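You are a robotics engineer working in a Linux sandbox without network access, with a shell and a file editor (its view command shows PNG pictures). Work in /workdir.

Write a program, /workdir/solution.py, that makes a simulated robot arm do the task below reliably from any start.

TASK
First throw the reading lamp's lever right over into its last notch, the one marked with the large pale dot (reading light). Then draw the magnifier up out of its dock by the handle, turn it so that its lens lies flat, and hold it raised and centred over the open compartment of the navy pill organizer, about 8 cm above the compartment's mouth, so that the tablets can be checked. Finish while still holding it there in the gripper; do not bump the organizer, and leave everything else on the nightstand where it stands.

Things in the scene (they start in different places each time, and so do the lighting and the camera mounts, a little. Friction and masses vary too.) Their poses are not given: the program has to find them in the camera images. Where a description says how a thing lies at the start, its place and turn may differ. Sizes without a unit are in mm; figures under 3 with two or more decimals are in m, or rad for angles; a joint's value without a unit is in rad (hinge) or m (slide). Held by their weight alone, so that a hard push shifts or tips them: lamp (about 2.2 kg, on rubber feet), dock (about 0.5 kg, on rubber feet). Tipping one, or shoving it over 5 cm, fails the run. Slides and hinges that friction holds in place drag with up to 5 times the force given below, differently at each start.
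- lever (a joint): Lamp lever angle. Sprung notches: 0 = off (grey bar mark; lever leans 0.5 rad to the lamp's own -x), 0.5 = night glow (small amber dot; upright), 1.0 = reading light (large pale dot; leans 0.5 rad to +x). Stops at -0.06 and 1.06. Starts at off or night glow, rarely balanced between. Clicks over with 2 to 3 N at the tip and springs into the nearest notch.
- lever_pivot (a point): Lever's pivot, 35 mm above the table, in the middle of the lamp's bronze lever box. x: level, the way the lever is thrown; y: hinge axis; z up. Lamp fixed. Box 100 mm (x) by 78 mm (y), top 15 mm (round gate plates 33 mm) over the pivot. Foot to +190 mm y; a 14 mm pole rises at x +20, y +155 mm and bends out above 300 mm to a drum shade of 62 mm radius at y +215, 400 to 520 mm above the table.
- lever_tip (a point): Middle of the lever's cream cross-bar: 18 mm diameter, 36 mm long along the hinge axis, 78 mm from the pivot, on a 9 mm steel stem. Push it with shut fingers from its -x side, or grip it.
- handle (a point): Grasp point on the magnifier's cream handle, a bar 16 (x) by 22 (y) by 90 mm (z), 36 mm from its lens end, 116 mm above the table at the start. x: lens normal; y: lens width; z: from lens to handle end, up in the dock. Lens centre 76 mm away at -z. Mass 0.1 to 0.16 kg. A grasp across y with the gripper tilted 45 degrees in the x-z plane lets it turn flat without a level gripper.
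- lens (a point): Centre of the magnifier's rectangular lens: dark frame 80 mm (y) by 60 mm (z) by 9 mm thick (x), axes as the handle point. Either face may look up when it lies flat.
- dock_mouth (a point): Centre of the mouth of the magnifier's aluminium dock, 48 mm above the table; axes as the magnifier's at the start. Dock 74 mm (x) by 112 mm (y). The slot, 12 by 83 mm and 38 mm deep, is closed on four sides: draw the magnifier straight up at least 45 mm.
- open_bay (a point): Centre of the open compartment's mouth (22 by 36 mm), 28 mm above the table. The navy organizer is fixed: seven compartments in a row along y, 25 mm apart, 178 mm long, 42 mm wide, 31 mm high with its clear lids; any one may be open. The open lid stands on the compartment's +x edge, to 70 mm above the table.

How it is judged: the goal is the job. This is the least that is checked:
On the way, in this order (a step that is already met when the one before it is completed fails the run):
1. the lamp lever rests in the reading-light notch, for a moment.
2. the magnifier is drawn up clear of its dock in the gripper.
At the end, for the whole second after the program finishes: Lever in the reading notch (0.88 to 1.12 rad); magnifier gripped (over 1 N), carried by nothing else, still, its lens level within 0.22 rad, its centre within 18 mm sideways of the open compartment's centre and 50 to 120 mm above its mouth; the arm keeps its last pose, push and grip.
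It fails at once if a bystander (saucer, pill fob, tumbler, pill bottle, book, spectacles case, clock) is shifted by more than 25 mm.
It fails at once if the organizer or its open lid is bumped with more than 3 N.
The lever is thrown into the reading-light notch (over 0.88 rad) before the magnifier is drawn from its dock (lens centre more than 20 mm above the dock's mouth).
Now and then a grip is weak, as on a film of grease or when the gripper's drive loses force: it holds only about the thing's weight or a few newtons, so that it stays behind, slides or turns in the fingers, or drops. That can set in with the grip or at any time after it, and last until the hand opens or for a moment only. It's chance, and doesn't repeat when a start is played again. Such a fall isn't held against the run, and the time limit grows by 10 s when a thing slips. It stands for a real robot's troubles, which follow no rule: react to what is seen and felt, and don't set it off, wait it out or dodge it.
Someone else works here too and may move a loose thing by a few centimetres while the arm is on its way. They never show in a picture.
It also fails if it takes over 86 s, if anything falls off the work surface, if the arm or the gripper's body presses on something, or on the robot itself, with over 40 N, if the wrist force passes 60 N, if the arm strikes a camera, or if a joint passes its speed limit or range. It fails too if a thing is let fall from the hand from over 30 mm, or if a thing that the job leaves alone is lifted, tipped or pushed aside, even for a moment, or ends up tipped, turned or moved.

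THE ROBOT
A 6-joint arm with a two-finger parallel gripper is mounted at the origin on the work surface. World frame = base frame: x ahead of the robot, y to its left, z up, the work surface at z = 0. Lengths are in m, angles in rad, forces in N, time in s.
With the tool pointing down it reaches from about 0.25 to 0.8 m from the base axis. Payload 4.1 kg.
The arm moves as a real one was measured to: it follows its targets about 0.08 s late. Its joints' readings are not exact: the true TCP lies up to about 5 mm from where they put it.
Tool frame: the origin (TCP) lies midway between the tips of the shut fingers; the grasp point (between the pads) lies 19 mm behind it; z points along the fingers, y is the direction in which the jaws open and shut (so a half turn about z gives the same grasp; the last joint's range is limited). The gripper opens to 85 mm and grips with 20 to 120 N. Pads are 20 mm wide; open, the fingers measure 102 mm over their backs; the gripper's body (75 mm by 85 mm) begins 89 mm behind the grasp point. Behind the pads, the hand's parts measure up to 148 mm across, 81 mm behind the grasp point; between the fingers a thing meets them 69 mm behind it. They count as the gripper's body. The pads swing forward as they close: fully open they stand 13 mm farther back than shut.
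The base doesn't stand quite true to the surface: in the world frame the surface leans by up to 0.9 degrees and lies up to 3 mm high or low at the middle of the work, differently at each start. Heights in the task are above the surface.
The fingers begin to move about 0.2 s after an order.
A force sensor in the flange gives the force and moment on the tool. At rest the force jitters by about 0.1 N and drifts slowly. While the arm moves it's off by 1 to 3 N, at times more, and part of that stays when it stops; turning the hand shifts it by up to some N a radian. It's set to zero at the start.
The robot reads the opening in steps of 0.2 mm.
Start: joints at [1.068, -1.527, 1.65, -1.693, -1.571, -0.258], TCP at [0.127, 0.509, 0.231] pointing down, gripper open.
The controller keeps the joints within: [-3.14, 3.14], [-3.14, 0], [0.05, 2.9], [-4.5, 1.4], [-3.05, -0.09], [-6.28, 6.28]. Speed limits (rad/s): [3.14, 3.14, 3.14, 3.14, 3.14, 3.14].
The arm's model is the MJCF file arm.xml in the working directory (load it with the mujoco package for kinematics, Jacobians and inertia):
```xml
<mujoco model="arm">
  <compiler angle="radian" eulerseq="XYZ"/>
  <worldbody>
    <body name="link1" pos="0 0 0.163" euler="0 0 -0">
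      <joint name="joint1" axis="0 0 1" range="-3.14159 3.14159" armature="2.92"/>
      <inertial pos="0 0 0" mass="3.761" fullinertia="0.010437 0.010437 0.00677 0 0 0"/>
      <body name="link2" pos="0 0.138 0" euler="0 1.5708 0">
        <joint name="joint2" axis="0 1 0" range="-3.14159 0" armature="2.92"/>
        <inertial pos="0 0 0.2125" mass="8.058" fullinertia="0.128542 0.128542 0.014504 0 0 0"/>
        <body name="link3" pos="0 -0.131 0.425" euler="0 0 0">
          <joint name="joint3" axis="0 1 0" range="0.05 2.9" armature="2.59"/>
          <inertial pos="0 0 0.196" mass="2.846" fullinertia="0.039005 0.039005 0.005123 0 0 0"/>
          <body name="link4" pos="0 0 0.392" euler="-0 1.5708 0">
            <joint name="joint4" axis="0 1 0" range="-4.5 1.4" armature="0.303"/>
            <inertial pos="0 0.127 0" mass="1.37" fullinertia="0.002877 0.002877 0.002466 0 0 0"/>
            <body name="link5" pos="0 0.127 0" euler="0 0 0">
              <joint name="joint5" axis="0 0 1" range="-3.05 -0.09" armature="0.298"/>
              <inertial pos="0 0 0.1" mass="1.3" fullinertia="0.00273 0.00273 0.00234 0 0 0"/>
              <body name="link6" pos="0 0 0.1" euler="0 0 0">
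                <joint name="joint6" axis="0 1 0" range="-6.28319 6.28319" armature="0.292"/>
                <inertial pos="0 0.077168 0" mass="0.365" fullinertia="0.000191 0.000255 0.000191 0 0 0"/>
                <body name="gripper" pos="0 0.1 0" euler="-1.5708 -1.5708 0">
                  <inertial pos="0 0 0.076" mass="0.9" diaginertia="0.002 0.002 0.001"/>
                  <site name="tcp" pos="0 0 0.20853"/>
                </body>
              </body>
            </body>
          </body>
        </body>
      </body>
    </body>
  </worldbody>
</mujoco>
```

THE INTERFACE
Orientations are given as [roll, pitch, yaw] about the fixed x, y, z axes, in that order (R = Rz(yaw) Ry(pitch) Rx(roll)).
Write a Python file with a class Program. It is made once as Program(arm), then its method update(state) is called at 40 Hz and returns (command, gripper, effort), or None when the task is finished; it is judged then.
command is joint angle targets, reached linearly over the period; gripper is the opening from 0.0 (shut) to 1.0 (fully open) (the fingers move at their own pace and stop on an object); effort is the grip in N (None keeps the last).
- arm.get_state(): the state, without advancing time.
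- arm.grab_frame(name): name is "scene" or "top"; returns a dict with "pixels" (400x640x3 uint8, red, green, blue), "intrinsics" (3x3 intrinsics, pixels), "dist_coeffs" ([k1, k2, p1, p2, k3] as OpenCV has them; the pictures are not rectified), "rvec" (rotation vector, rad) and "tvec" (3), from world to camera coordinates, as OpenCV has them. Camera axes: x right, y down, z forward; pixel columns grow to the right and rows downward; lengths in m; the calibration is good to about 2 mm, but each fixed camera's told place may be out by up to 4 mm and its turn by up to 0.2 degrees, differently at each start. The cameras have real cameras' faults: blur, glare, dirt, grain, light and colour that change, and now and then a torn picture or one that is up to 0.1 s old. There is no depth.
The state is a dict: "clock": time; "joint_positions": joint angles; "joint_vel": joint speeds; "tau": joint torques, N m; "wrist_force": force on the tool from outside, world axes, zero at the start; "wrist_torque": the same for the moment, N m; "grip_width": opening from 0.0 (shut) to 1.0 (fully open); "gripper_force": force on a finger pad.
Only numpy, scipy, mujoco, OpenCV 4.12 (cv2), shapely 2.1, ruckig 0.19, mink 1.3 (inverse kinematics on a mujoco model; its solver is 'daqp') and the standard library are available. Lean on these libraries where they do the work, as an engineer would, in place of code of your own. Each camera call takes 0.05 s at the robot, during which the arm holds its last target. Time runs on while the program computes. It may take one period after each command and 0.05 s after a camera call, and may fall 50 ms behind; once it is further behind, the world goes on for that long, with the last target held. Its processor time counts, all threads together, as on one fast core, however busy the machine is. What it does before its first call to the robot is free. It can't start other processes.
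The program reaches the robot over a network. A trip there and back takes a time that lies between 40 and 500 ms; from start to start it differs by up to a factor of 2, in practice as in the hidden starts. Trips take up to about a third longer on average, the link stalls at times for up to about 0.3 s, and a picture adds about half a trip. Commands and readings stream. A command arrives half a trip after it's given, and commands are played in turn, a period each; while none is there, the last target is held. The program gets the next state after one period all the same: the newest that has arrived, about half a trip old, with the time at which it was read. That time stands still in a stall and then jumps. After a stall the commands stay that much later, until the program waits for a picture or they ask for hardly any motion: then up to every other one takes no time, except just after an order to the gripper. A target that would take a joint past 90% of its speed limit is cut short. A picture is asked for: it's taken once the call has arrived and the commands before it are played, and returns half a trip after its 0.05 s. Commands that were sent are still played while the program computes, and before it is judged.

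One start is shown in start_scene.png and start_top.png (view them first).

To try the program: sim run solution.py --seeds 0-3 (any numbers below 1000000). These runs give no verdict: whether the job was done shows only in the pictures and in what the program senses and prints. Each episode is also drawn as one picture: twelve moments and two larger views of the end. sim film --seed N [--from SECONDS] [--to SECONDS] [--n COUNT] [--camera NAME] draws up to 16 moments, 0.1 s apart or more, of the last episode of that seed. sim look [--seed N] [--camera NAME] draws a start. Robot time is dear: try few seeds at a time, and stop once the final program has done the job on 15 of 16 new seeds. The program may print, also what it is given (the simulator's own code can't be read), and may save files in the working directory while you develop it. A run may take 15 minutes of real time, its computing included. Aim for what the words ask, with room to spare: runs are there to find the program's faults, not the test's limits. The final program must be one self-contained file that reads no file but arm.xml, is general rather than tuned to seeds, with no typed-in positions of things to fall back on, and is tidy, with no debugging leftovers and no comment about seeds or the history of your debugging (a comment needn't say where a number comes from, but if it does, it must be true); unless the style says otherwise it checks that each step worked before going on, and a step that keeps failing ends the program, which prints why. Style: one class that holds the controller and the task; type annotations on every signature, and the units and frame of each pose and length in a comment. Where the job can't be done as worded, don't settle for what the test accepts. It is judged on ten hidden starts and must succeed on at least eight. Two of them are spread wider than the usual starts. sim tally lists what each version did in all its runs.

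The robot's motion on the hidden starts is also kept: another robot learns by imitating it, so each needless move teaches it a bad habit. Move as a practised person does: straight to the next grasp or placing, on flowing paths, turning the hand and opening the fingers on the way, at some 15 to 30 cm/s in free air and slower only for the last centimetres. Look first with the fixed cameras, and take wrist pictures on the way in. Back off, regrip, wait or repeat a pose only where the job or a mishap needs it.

View /workdir/start_scene.png

View /workdir/start_top.png

```bash
cd /workdir; ls -la; sim --help; sim run --help; sim look --help; sim film --help; nproc; python -V; pip list 2>/dev/null
```

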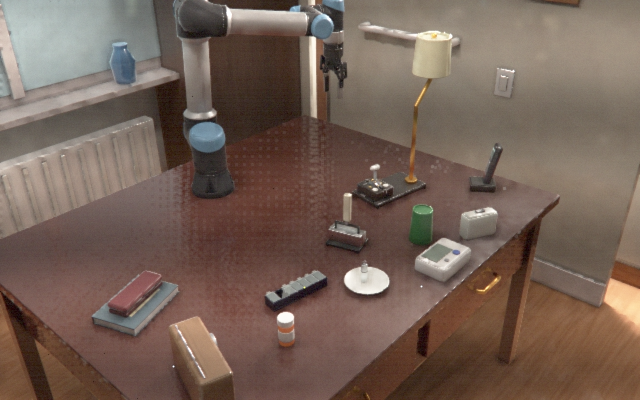

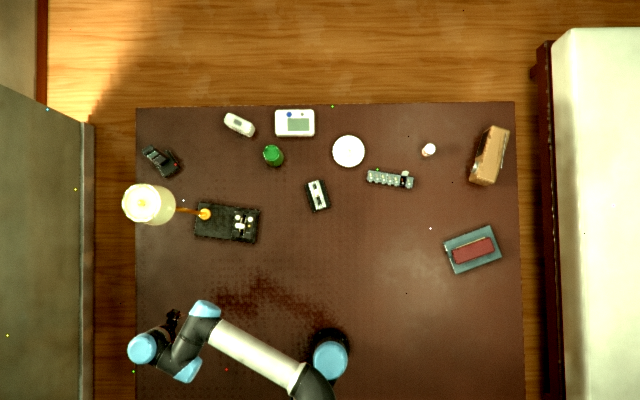

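```text
total 756
drwxr-xr-x  3 agent agent   4096 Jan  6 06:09 .
drwxr-xr-x 23 root  root    4096 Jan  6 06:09 ..
-rw-r--r--  1 agent agent   1909 Jan  1  1970 arm.xml
drwxr-xr-x  2 agent agent   4096 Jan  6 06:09 pics
-rw-r--r--  1 agent agent 386146 Jan  1  1970 start_scene.png
-rw-r--r--  1 agent agent 364837 Jan  1  1970 start_top.png
usage: sim [-h] {run,look,film,tally} ...

positional arguments:
  {run,look,film,tally}

options:
  -h, --help            show this help message and exit
usage: sim run [-h] [--seeds SEEDS] [--film] program

positional arguments:
  program

options:
  -h, --help     show this help message and exit
  --seeds SEEDS
  --film
usage: sim look [-h] [--seed SEED] [--camera CAMERA]

options:
  -h, --help       show this help message and exit
  --seed SEED
  --camera CAMERA
usage: sim film [-h] [--seed SEED] [--from START] [--to STOP] [--n N]
                [--camera CAMERA]

options:
  -h, --help       show this help message and exit
  --seed SEED
  --from START
  --to STOP
  --n N
  --camera CAMERA
4
Python 3.13.15
```

```bash
cd /workdir; ls pics; time sim look --seed 1; sim look --seed 2 --camera top; sim look --seed 2 --camera wrist; ls pics; sim tally; python -c "
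import matplotlib; print('mpl')"; python -c "import torch"; python -c "import sklearn"; python -c "import PIL; print('pil')"; which gcc
```

```text
picture: /workdir/pics/look_1.png
picture: /workdir/pics/look_2.png
look_1.png
look_2.png
no runs yet
pil

real	0m6.152s
user	0m0.035s
sys	0m0.012s
refused: cameras: scene, top
Traceback (most recent call last):
  File "<string>", line 2, in <module>
    import matplotlib; print('mpl')
    ^^^^^^^^^^^^^^^^^
ModuleNotFoundError: No module named 'matplotlib'
Traceback (most recent call last):
  File "<string>", line 1, in <module>
    import torch
ModuleNotFoundError: No module named 'torch'
Traceback (most recent call last):
  File "<string>", line 1, in <module>
    import sklearn
ModuleNotFoundError: No module named 'sklearn'
which: no gcc in (/usr/local/sbin:/usr/local/bin:/usr/sbin:/usr/bin:/sbin:/bin)
```

View /workdir/pics/look_1.png

View /workdir/pics/look_2.png

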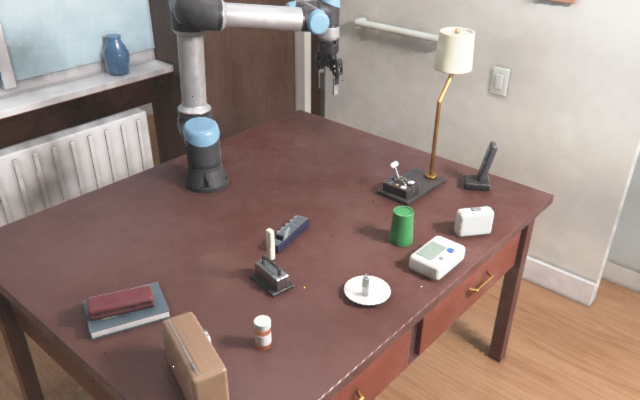

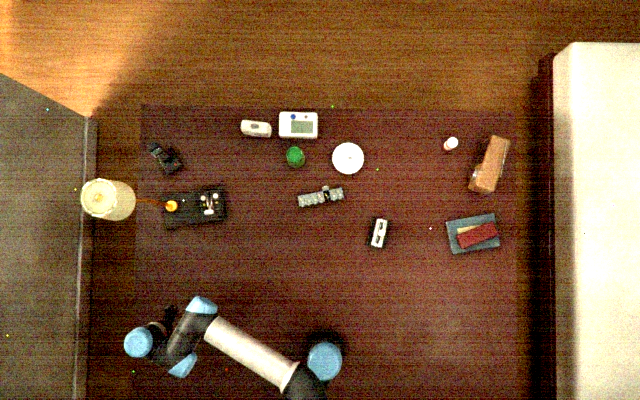

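```bash
cd /workdir; mkdir -p data dev; cat > dev/capture.py <<'E'
import pickle, time, os, glob
class Program:
    def __init__(self, arm):
        self.arm=arm
    def update(self, state):
        fr=[]
        t0=self.arm.get_state()['clock']
        for i in range(4):
            for n in ('top','scene'):
                f=self.arm.grab_frame(n); f['name']=n; f['t']=self.arm.get_state()['clock']; fr.append(f)
        print(t0,[round(f['t'],3) for f in fr]); 
        k=len(glob.glob('/workdir/data/cap_*.pkl'))
        name='/workdir/data/cap_%d.pkl'%int(abs(fr[0]['tvec'][0])*1e7)
        print(name)
        pickle.dump(dict(frames=fr,state=state),open(name,'wb'))
        return None
E
time sim run dev/capture.py --seeds 0-3; ls data pics
```

```text
seed 0: ran (3.8 s)
  peaks (forces smoothed over 0.04 s; joint_speed as a share of its limit): {'wrist_N': 0.04, 'joint_speed': 0.0}
  printed:
    0.0 [0.225, 0.542, 0.85, 1.167, 1.483, 1.792, 2.108, 2.417]
    /workdir/data/cap_203605.pkl
seed 1: ran (3.92 s)
  peaks (forces smoothed over 0.04 s; joint_speed as a share of its limit): {'wrist_N': 0.02, 'joint_speed': 0.0}
  printed:
    0.0 [0.233, 0.558, 0.892, 1.217, 1.542, 1.867, 2.192, 2.525]
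    /workdir/data/cap_16427.pkl
seed 2: ran (4.37 s)
  peaks (forces smoothed over 0.04 s; joint_speed as a share of its limit): {'wrist_N': 0.02, 'joint_speed': 0.0}
  printed:
    0.0 [0.275, 0.658, 1.033, 1.425, 1.808, 2.183, 2.575, 2.958]
    /workdir/data/cap_324027.pkl
seed 3: ran (3.23 s)
  peaks (forces smoothed over 0.04 s; joint_speed as a share of its limit): {'wrist_N': 0.02, 'joint_speed': 0.0}
  printed:
    0.0 [0.183, 0.425, 0.658, 0.908, 1.142, 1.392, 1.633, 1.875]
    /workdir/data/cap_103295.pkl
4 run
data:
cap_103295.pkl
cap_16427.pkl
cap_203605.pkl
cap_324027.pkl

pics:
look_1.png
look_2.png

real	0m31.083s
user	0m0.027s
sys	0m0.020s
```

```bash
cd /workdir; mv data/cap_203605.pkl data/s0.pkl; mv data/cap_16427.pkl data/s1.pkl; mv data/cap_324027.pkl data/s2.pkl; mv data/cap_103295.pkl data/s3.pkl
cat > dev/cap.sh <<'E'
sim run dev/capture.py --seeds $1 | awk '/^seed/{s=$2; sub(":","",s)} /cap_/{print "mv "$1" /workdir/data/s"s".pkl"}' | sh
E
sh dev/cap.sh 4-15; ls data
python -c "
import pickle,numpy as np,cv2
np.set_printoptions(precision=4,suppress=True)
for s in range(4):
    d=pickle.load(open(f'data/s{s}.pkl','rb'))
    for f in d['frames'][:2]:
        R=cv2.Rodrigues(np.array(f['rvec']))[0]
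        print(f['name'],np.array(f['intrinsics']).ravel(),f['dist_coeffs'],-R.T@np.array(f['tvec']),R[2])
print(d['state'])
"
```

```text
s0.pkl
s1.pkl
s10.pkl
s11.pkl
s12.pkl
s13.pkl
s14.pkl
s15.pkl
s2.pkl
s3.pkl
s4.pkl
s5.pkl
s6.pkl
s7.pkl
s8.pkl
s9.pkl
top [504.2222   0.     333.5      0.     504.2222 211.3889   0.       0.
   1.    ] [-0.0024  0.      0.      0.      0.    ] [ 0.4234 -0.0375  1.9625] [ 0.0579  0.0071 -0.9983]
scene [605.5   0.  315.6   0.  605.5 208.2   0.    0.    1. ] [0.0188 0.     0.     0.     0.    ] [ 1.5453 -1.1526  1.0346] [-0.5713  0.6373 -0.5172]
top [504.2222   0.     333.5      0.     504.2222 211.3889   0.       0.
   1.    ] [-0.0024  0.      0.      0.      0.    ] [ 0.4325 -0.0096  1.9837] [ 0.0514  0.0002 -0.9987]
scene [605.5   0.  315.6   0.  605.5 208.2   0.    0.    1. ] [0.0188 0.     0.     0.     0.    ] [ 1.5594 -1.1651  0.9932] [-0.5776  0.6474 -0.4973]
top [504.2222   0.     333.5      0.     504.2222 211.3889   0.       0.
   1.    ] [-0.0024  0.      0.      0.      0.    ] [ 0.4123 -0.014   1.9848] [ 0.0646 -0.0052 -0.9979]
scene [605.5   0.  315.6   0.  605.5 208.2   0.    0.    1. ] [0.0188 0.     0.     0.     0.    ] [ 1.5623 -1.15    1.0198] [-0.5774  0.632  -0.5168]
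top [504.2222   0.     333.5      0.     504.2222 211.3889   0.       0.
   1.    ] [-0.0024  0.      0.      0.      0.    ] [ 0.4012 -0.0189  1.983 ] [ 0.0577  0.0104 -0.9983]
scene [605.5   0.  315.6   0.  605.5 208.2   0.    0.    1. ] [0.0188 0.     0.     0.     0.    ] [ 1.5481 -1.1597  1.0386] [-0.5676  0.6317 -0.528 ]
{'clock': 0.0, 'joint_positions': array([ 1.0679, -1.5271,  1.6496, -1.6932, -1.5707, -0.2581]), 'joint_vel': array([-0.0009,  0.0016, -0.0005,  0.002 , -0.0006, -0.0019]), 'tau': array([  0.4456, -25.6302, -22.8891,  -2.4878,   0.0265,  -0.0038]), 'wrist_force': array([0., 0., 0.]), 'wrist_torque': array([-0.0058,  0.0009,  0.0044]), 'gripper_force': 0.0, 'grip_width': 1.0007259953161591}
```

```bash
cd /workdir; cat > dev/common.py <<'E'
import pickle,numpy as np,cv2
np.set_printoptions(precision=4,suppress=True,linewidth=160)
def load(s):
    d=pickle.load(open(f'/workdir/data/s{s}.pkl','rb'))
    return {n:[f for f in d['frames'] if f['name']==n] for n in ('top','scene')}
def proj(f,P):
    return cv2.projectPoints(np.asarray(P,float).reshape(-1,3),np.array(f['rvec'],float),np.array(f['tvec'],float),np.array(f['intrinsics'],float),np.array(f['dist_coeffs'],float))[0].reshape(-1,2)
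def avg(fs): return np.mean([np.asarray(f['pixels'],np.float32) for f in fs],0)
def save(n,im): cv2.imwrite('/workdir/pics/'+n+'.png',np.clip(im,0,255).astype(np.uint8)[...,::-1])
E
cat > dev/m1.py <<'E'
from common import *
for n,box in (('top',(90,90,530,290)),('scene',(150,120,500,350))):
  for g in range(2):
    t=[]
    for s in range(g*8,g*8+8):
        im=avg(load(s)[n])[box[1]:box[3],box[0]:box[2]]
        im=cv2.resize(im,None,fx=2,fy=2,interpolation=cv2.INTER_CUBIC); cv2.putText(im,str(s),(5,20),0,.7,(255,255,0),2); t.append(im)
    save(f'm_{n}{g}',np.vstack([np.hstack(t[i:i+2]) for i in range(0,8,2)]))
E
cd dev; python m1.py
```

View /workdir/pics/m_top0.png

View /workdir/pics/m_scene0.png

View /workdir/pics/m_top1.png

View /workdir/pics/m_scene1.png

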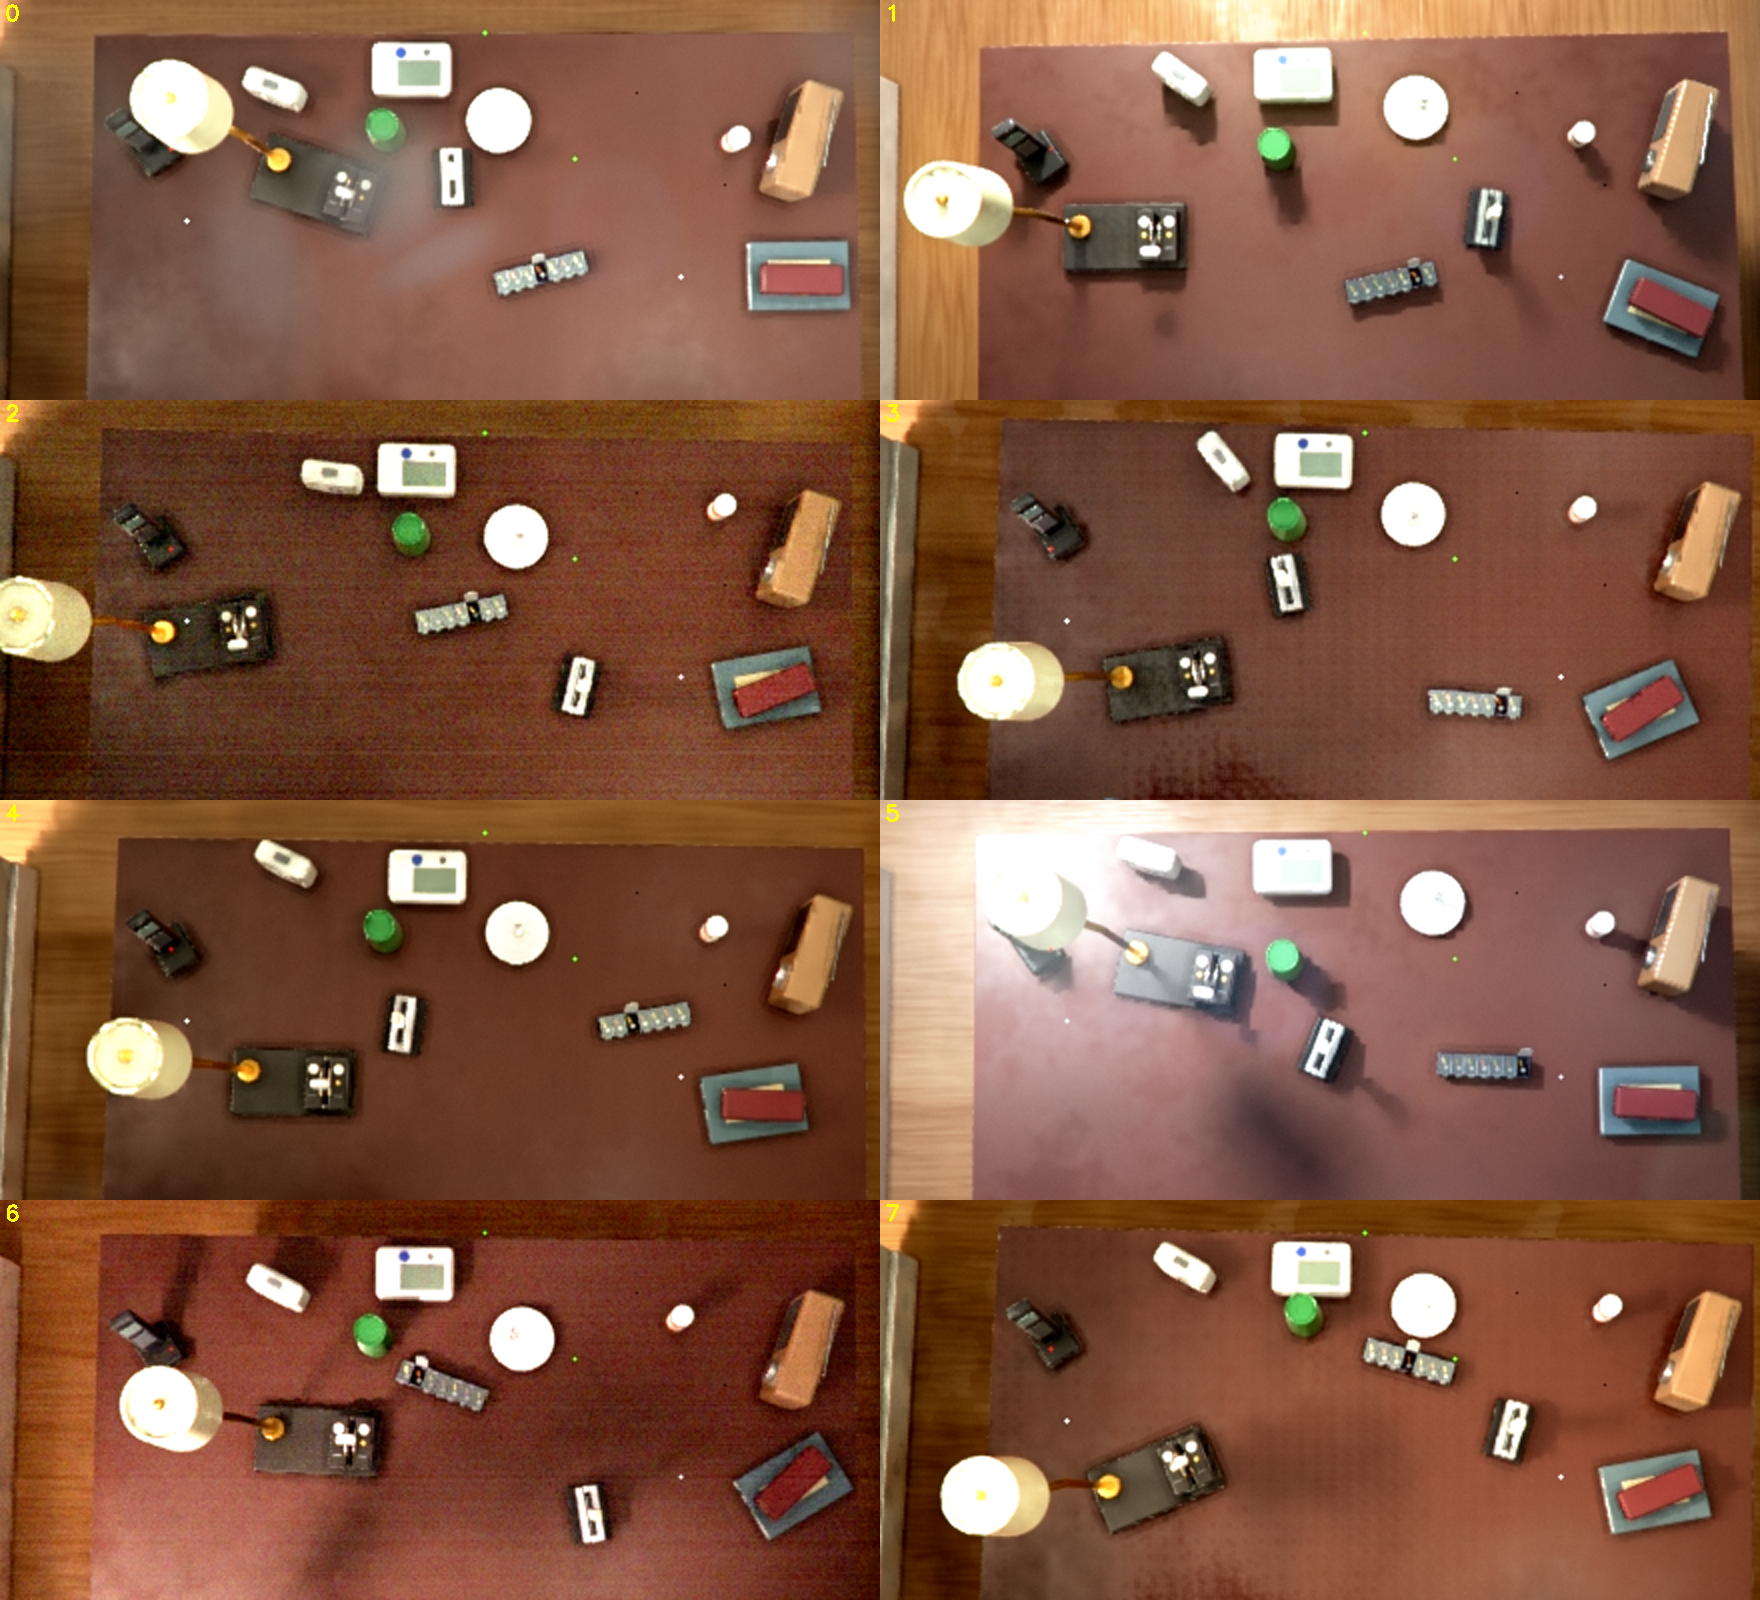

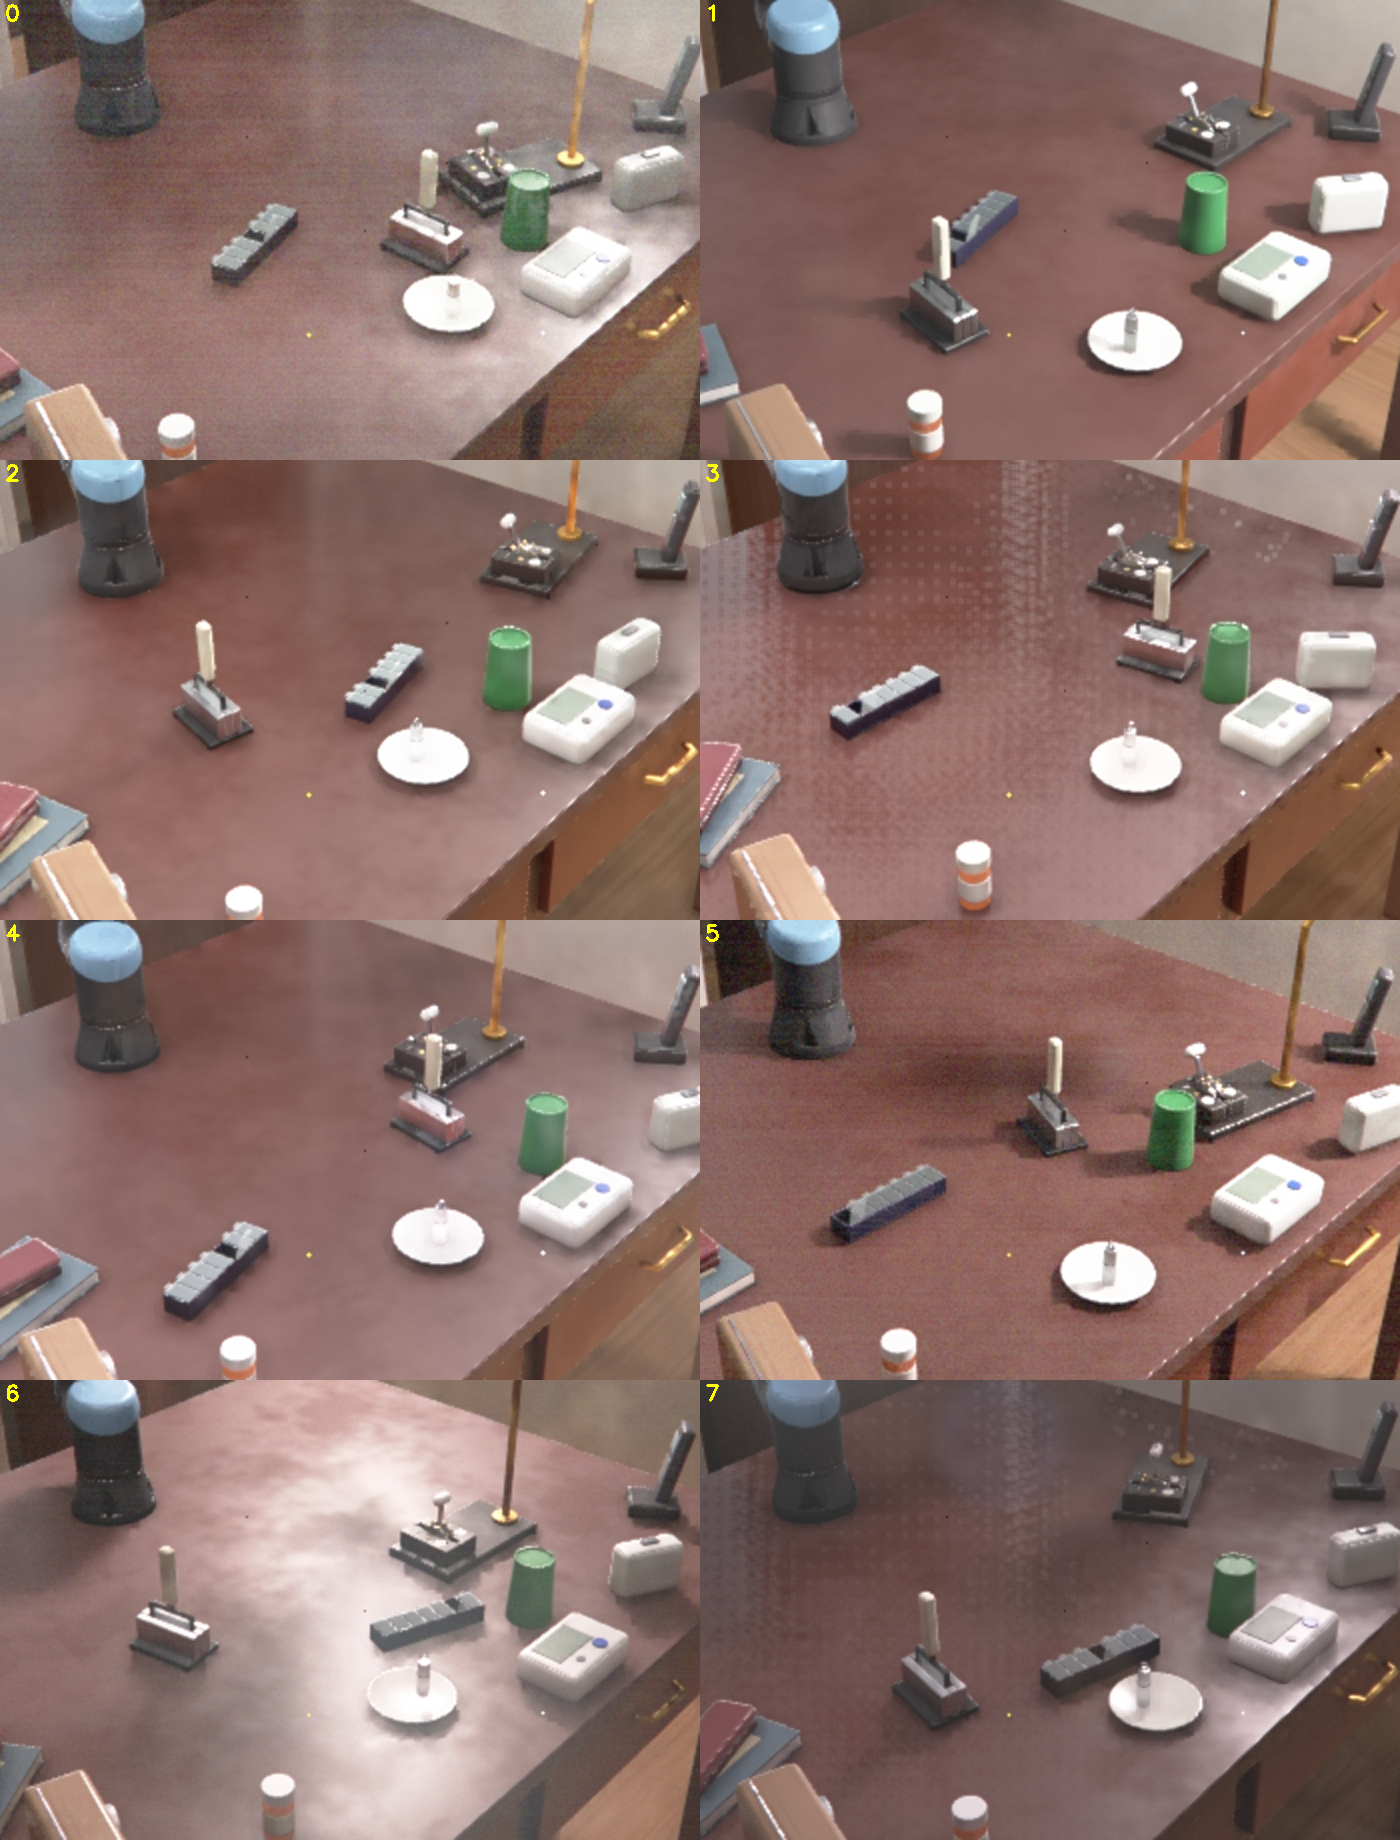

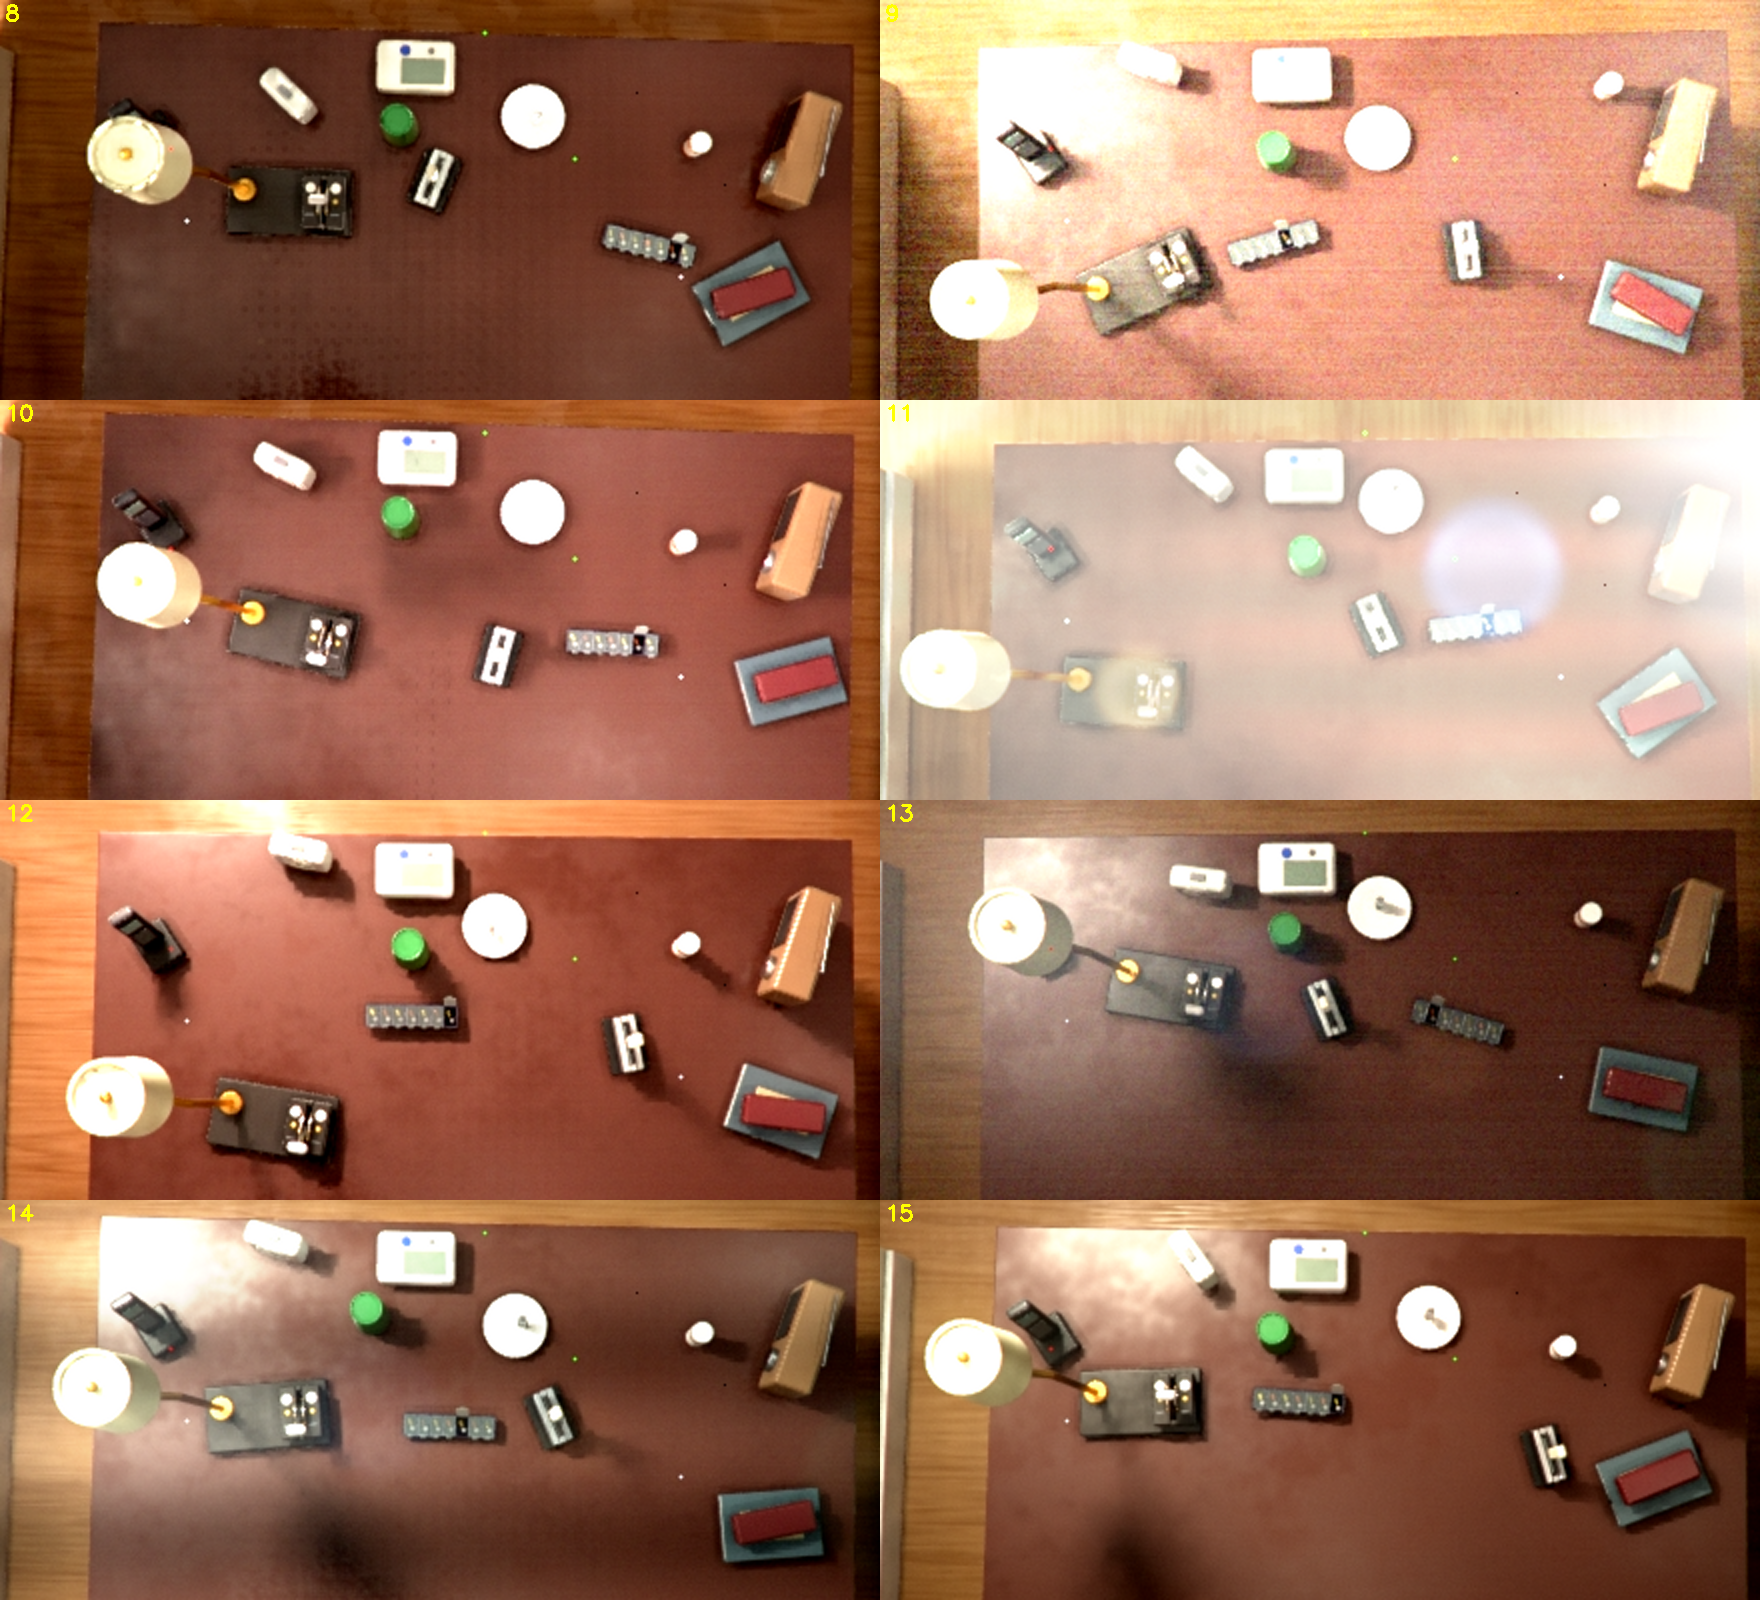

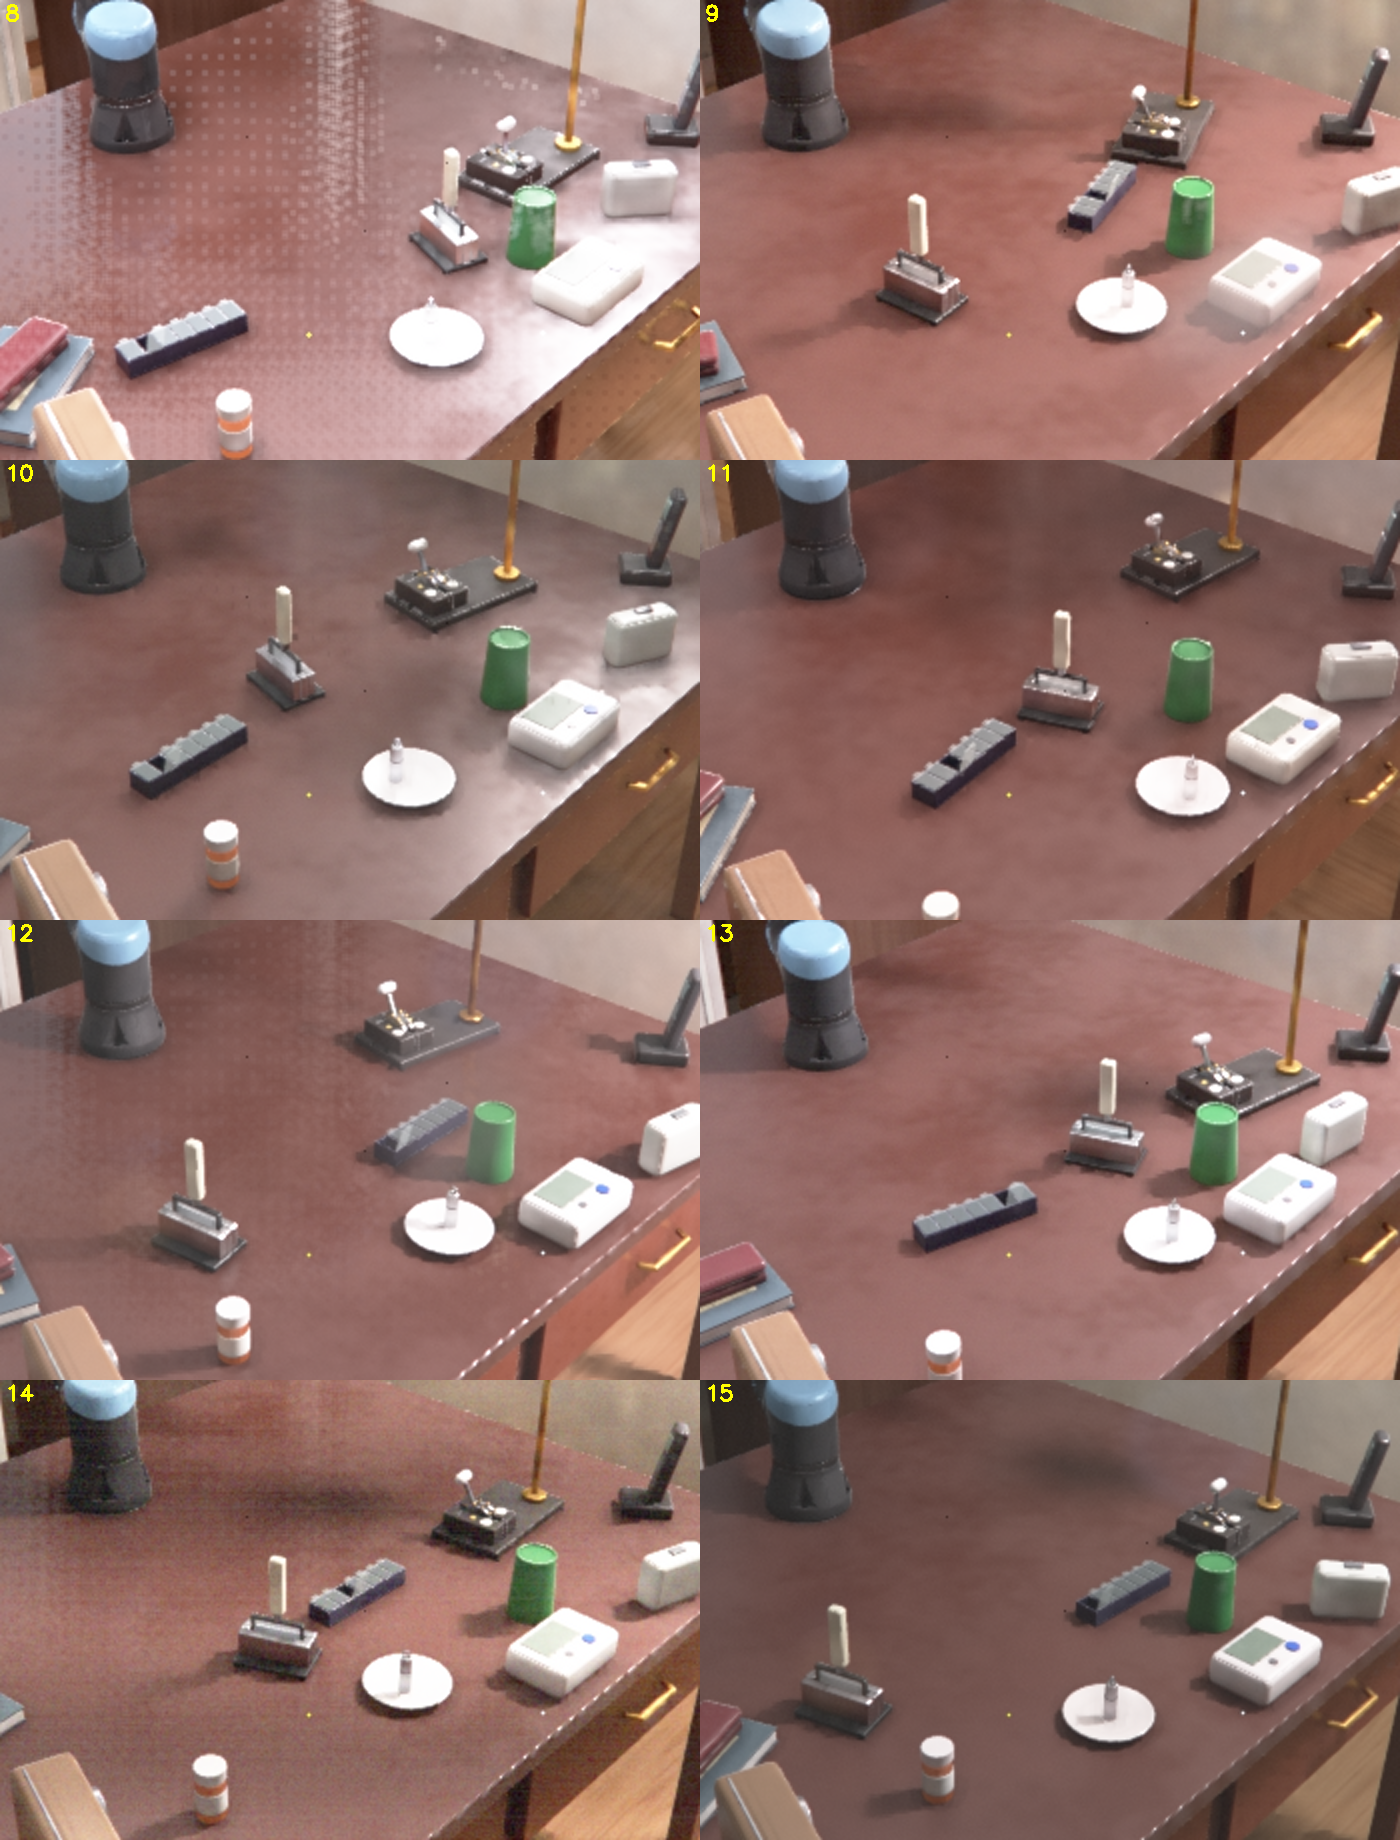

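```bash
cd /workdir/dev; cat > m2.py <<'E'
from common import *
def crop(s,n,c,w=40,h=32,k=7):
    im=avg(load(s)[n]); x,y=c
    return cv2.resize(im[y-h:y+h,x-w:x+w],None,fx=k,fy=k,interpolation=cv2.INTER_LANCZOS4)
T=lambda x,y:(int(90+(x%880)/2),int(90+(y%400)/2))
S=lambda x,y:(int(150+(x%700)/2),int(120+(y%460)/2))
r=[[crop(1,'top',T(1125,235)),crop(4,'top',T(290,1080)),crop(10,'top',T(295,630))],
[crop(1,'scene',S(1220,130)),crop(12,'scene',S(425,1025)),crop(10,'scene',S(460,580))],
[crop(4,'top',T(400,1025),20,16,14),crop(14,'top',T(550,1420),20,16,14),crop(10,'top',T(610,640),30,24,28/3)],
[crop(12,'scene',S(200,1205),45,36,56/9),crop(11,'scene',S(1060,670),45,36,56/9),crop(10,'scene',S(190,755))]]
save('z',np.vstack([np.hstack([cv2.resize(a,(560,448)) for a in x]) for x in r]))
E
python m2.py
```

View /workdir/pics/z.png

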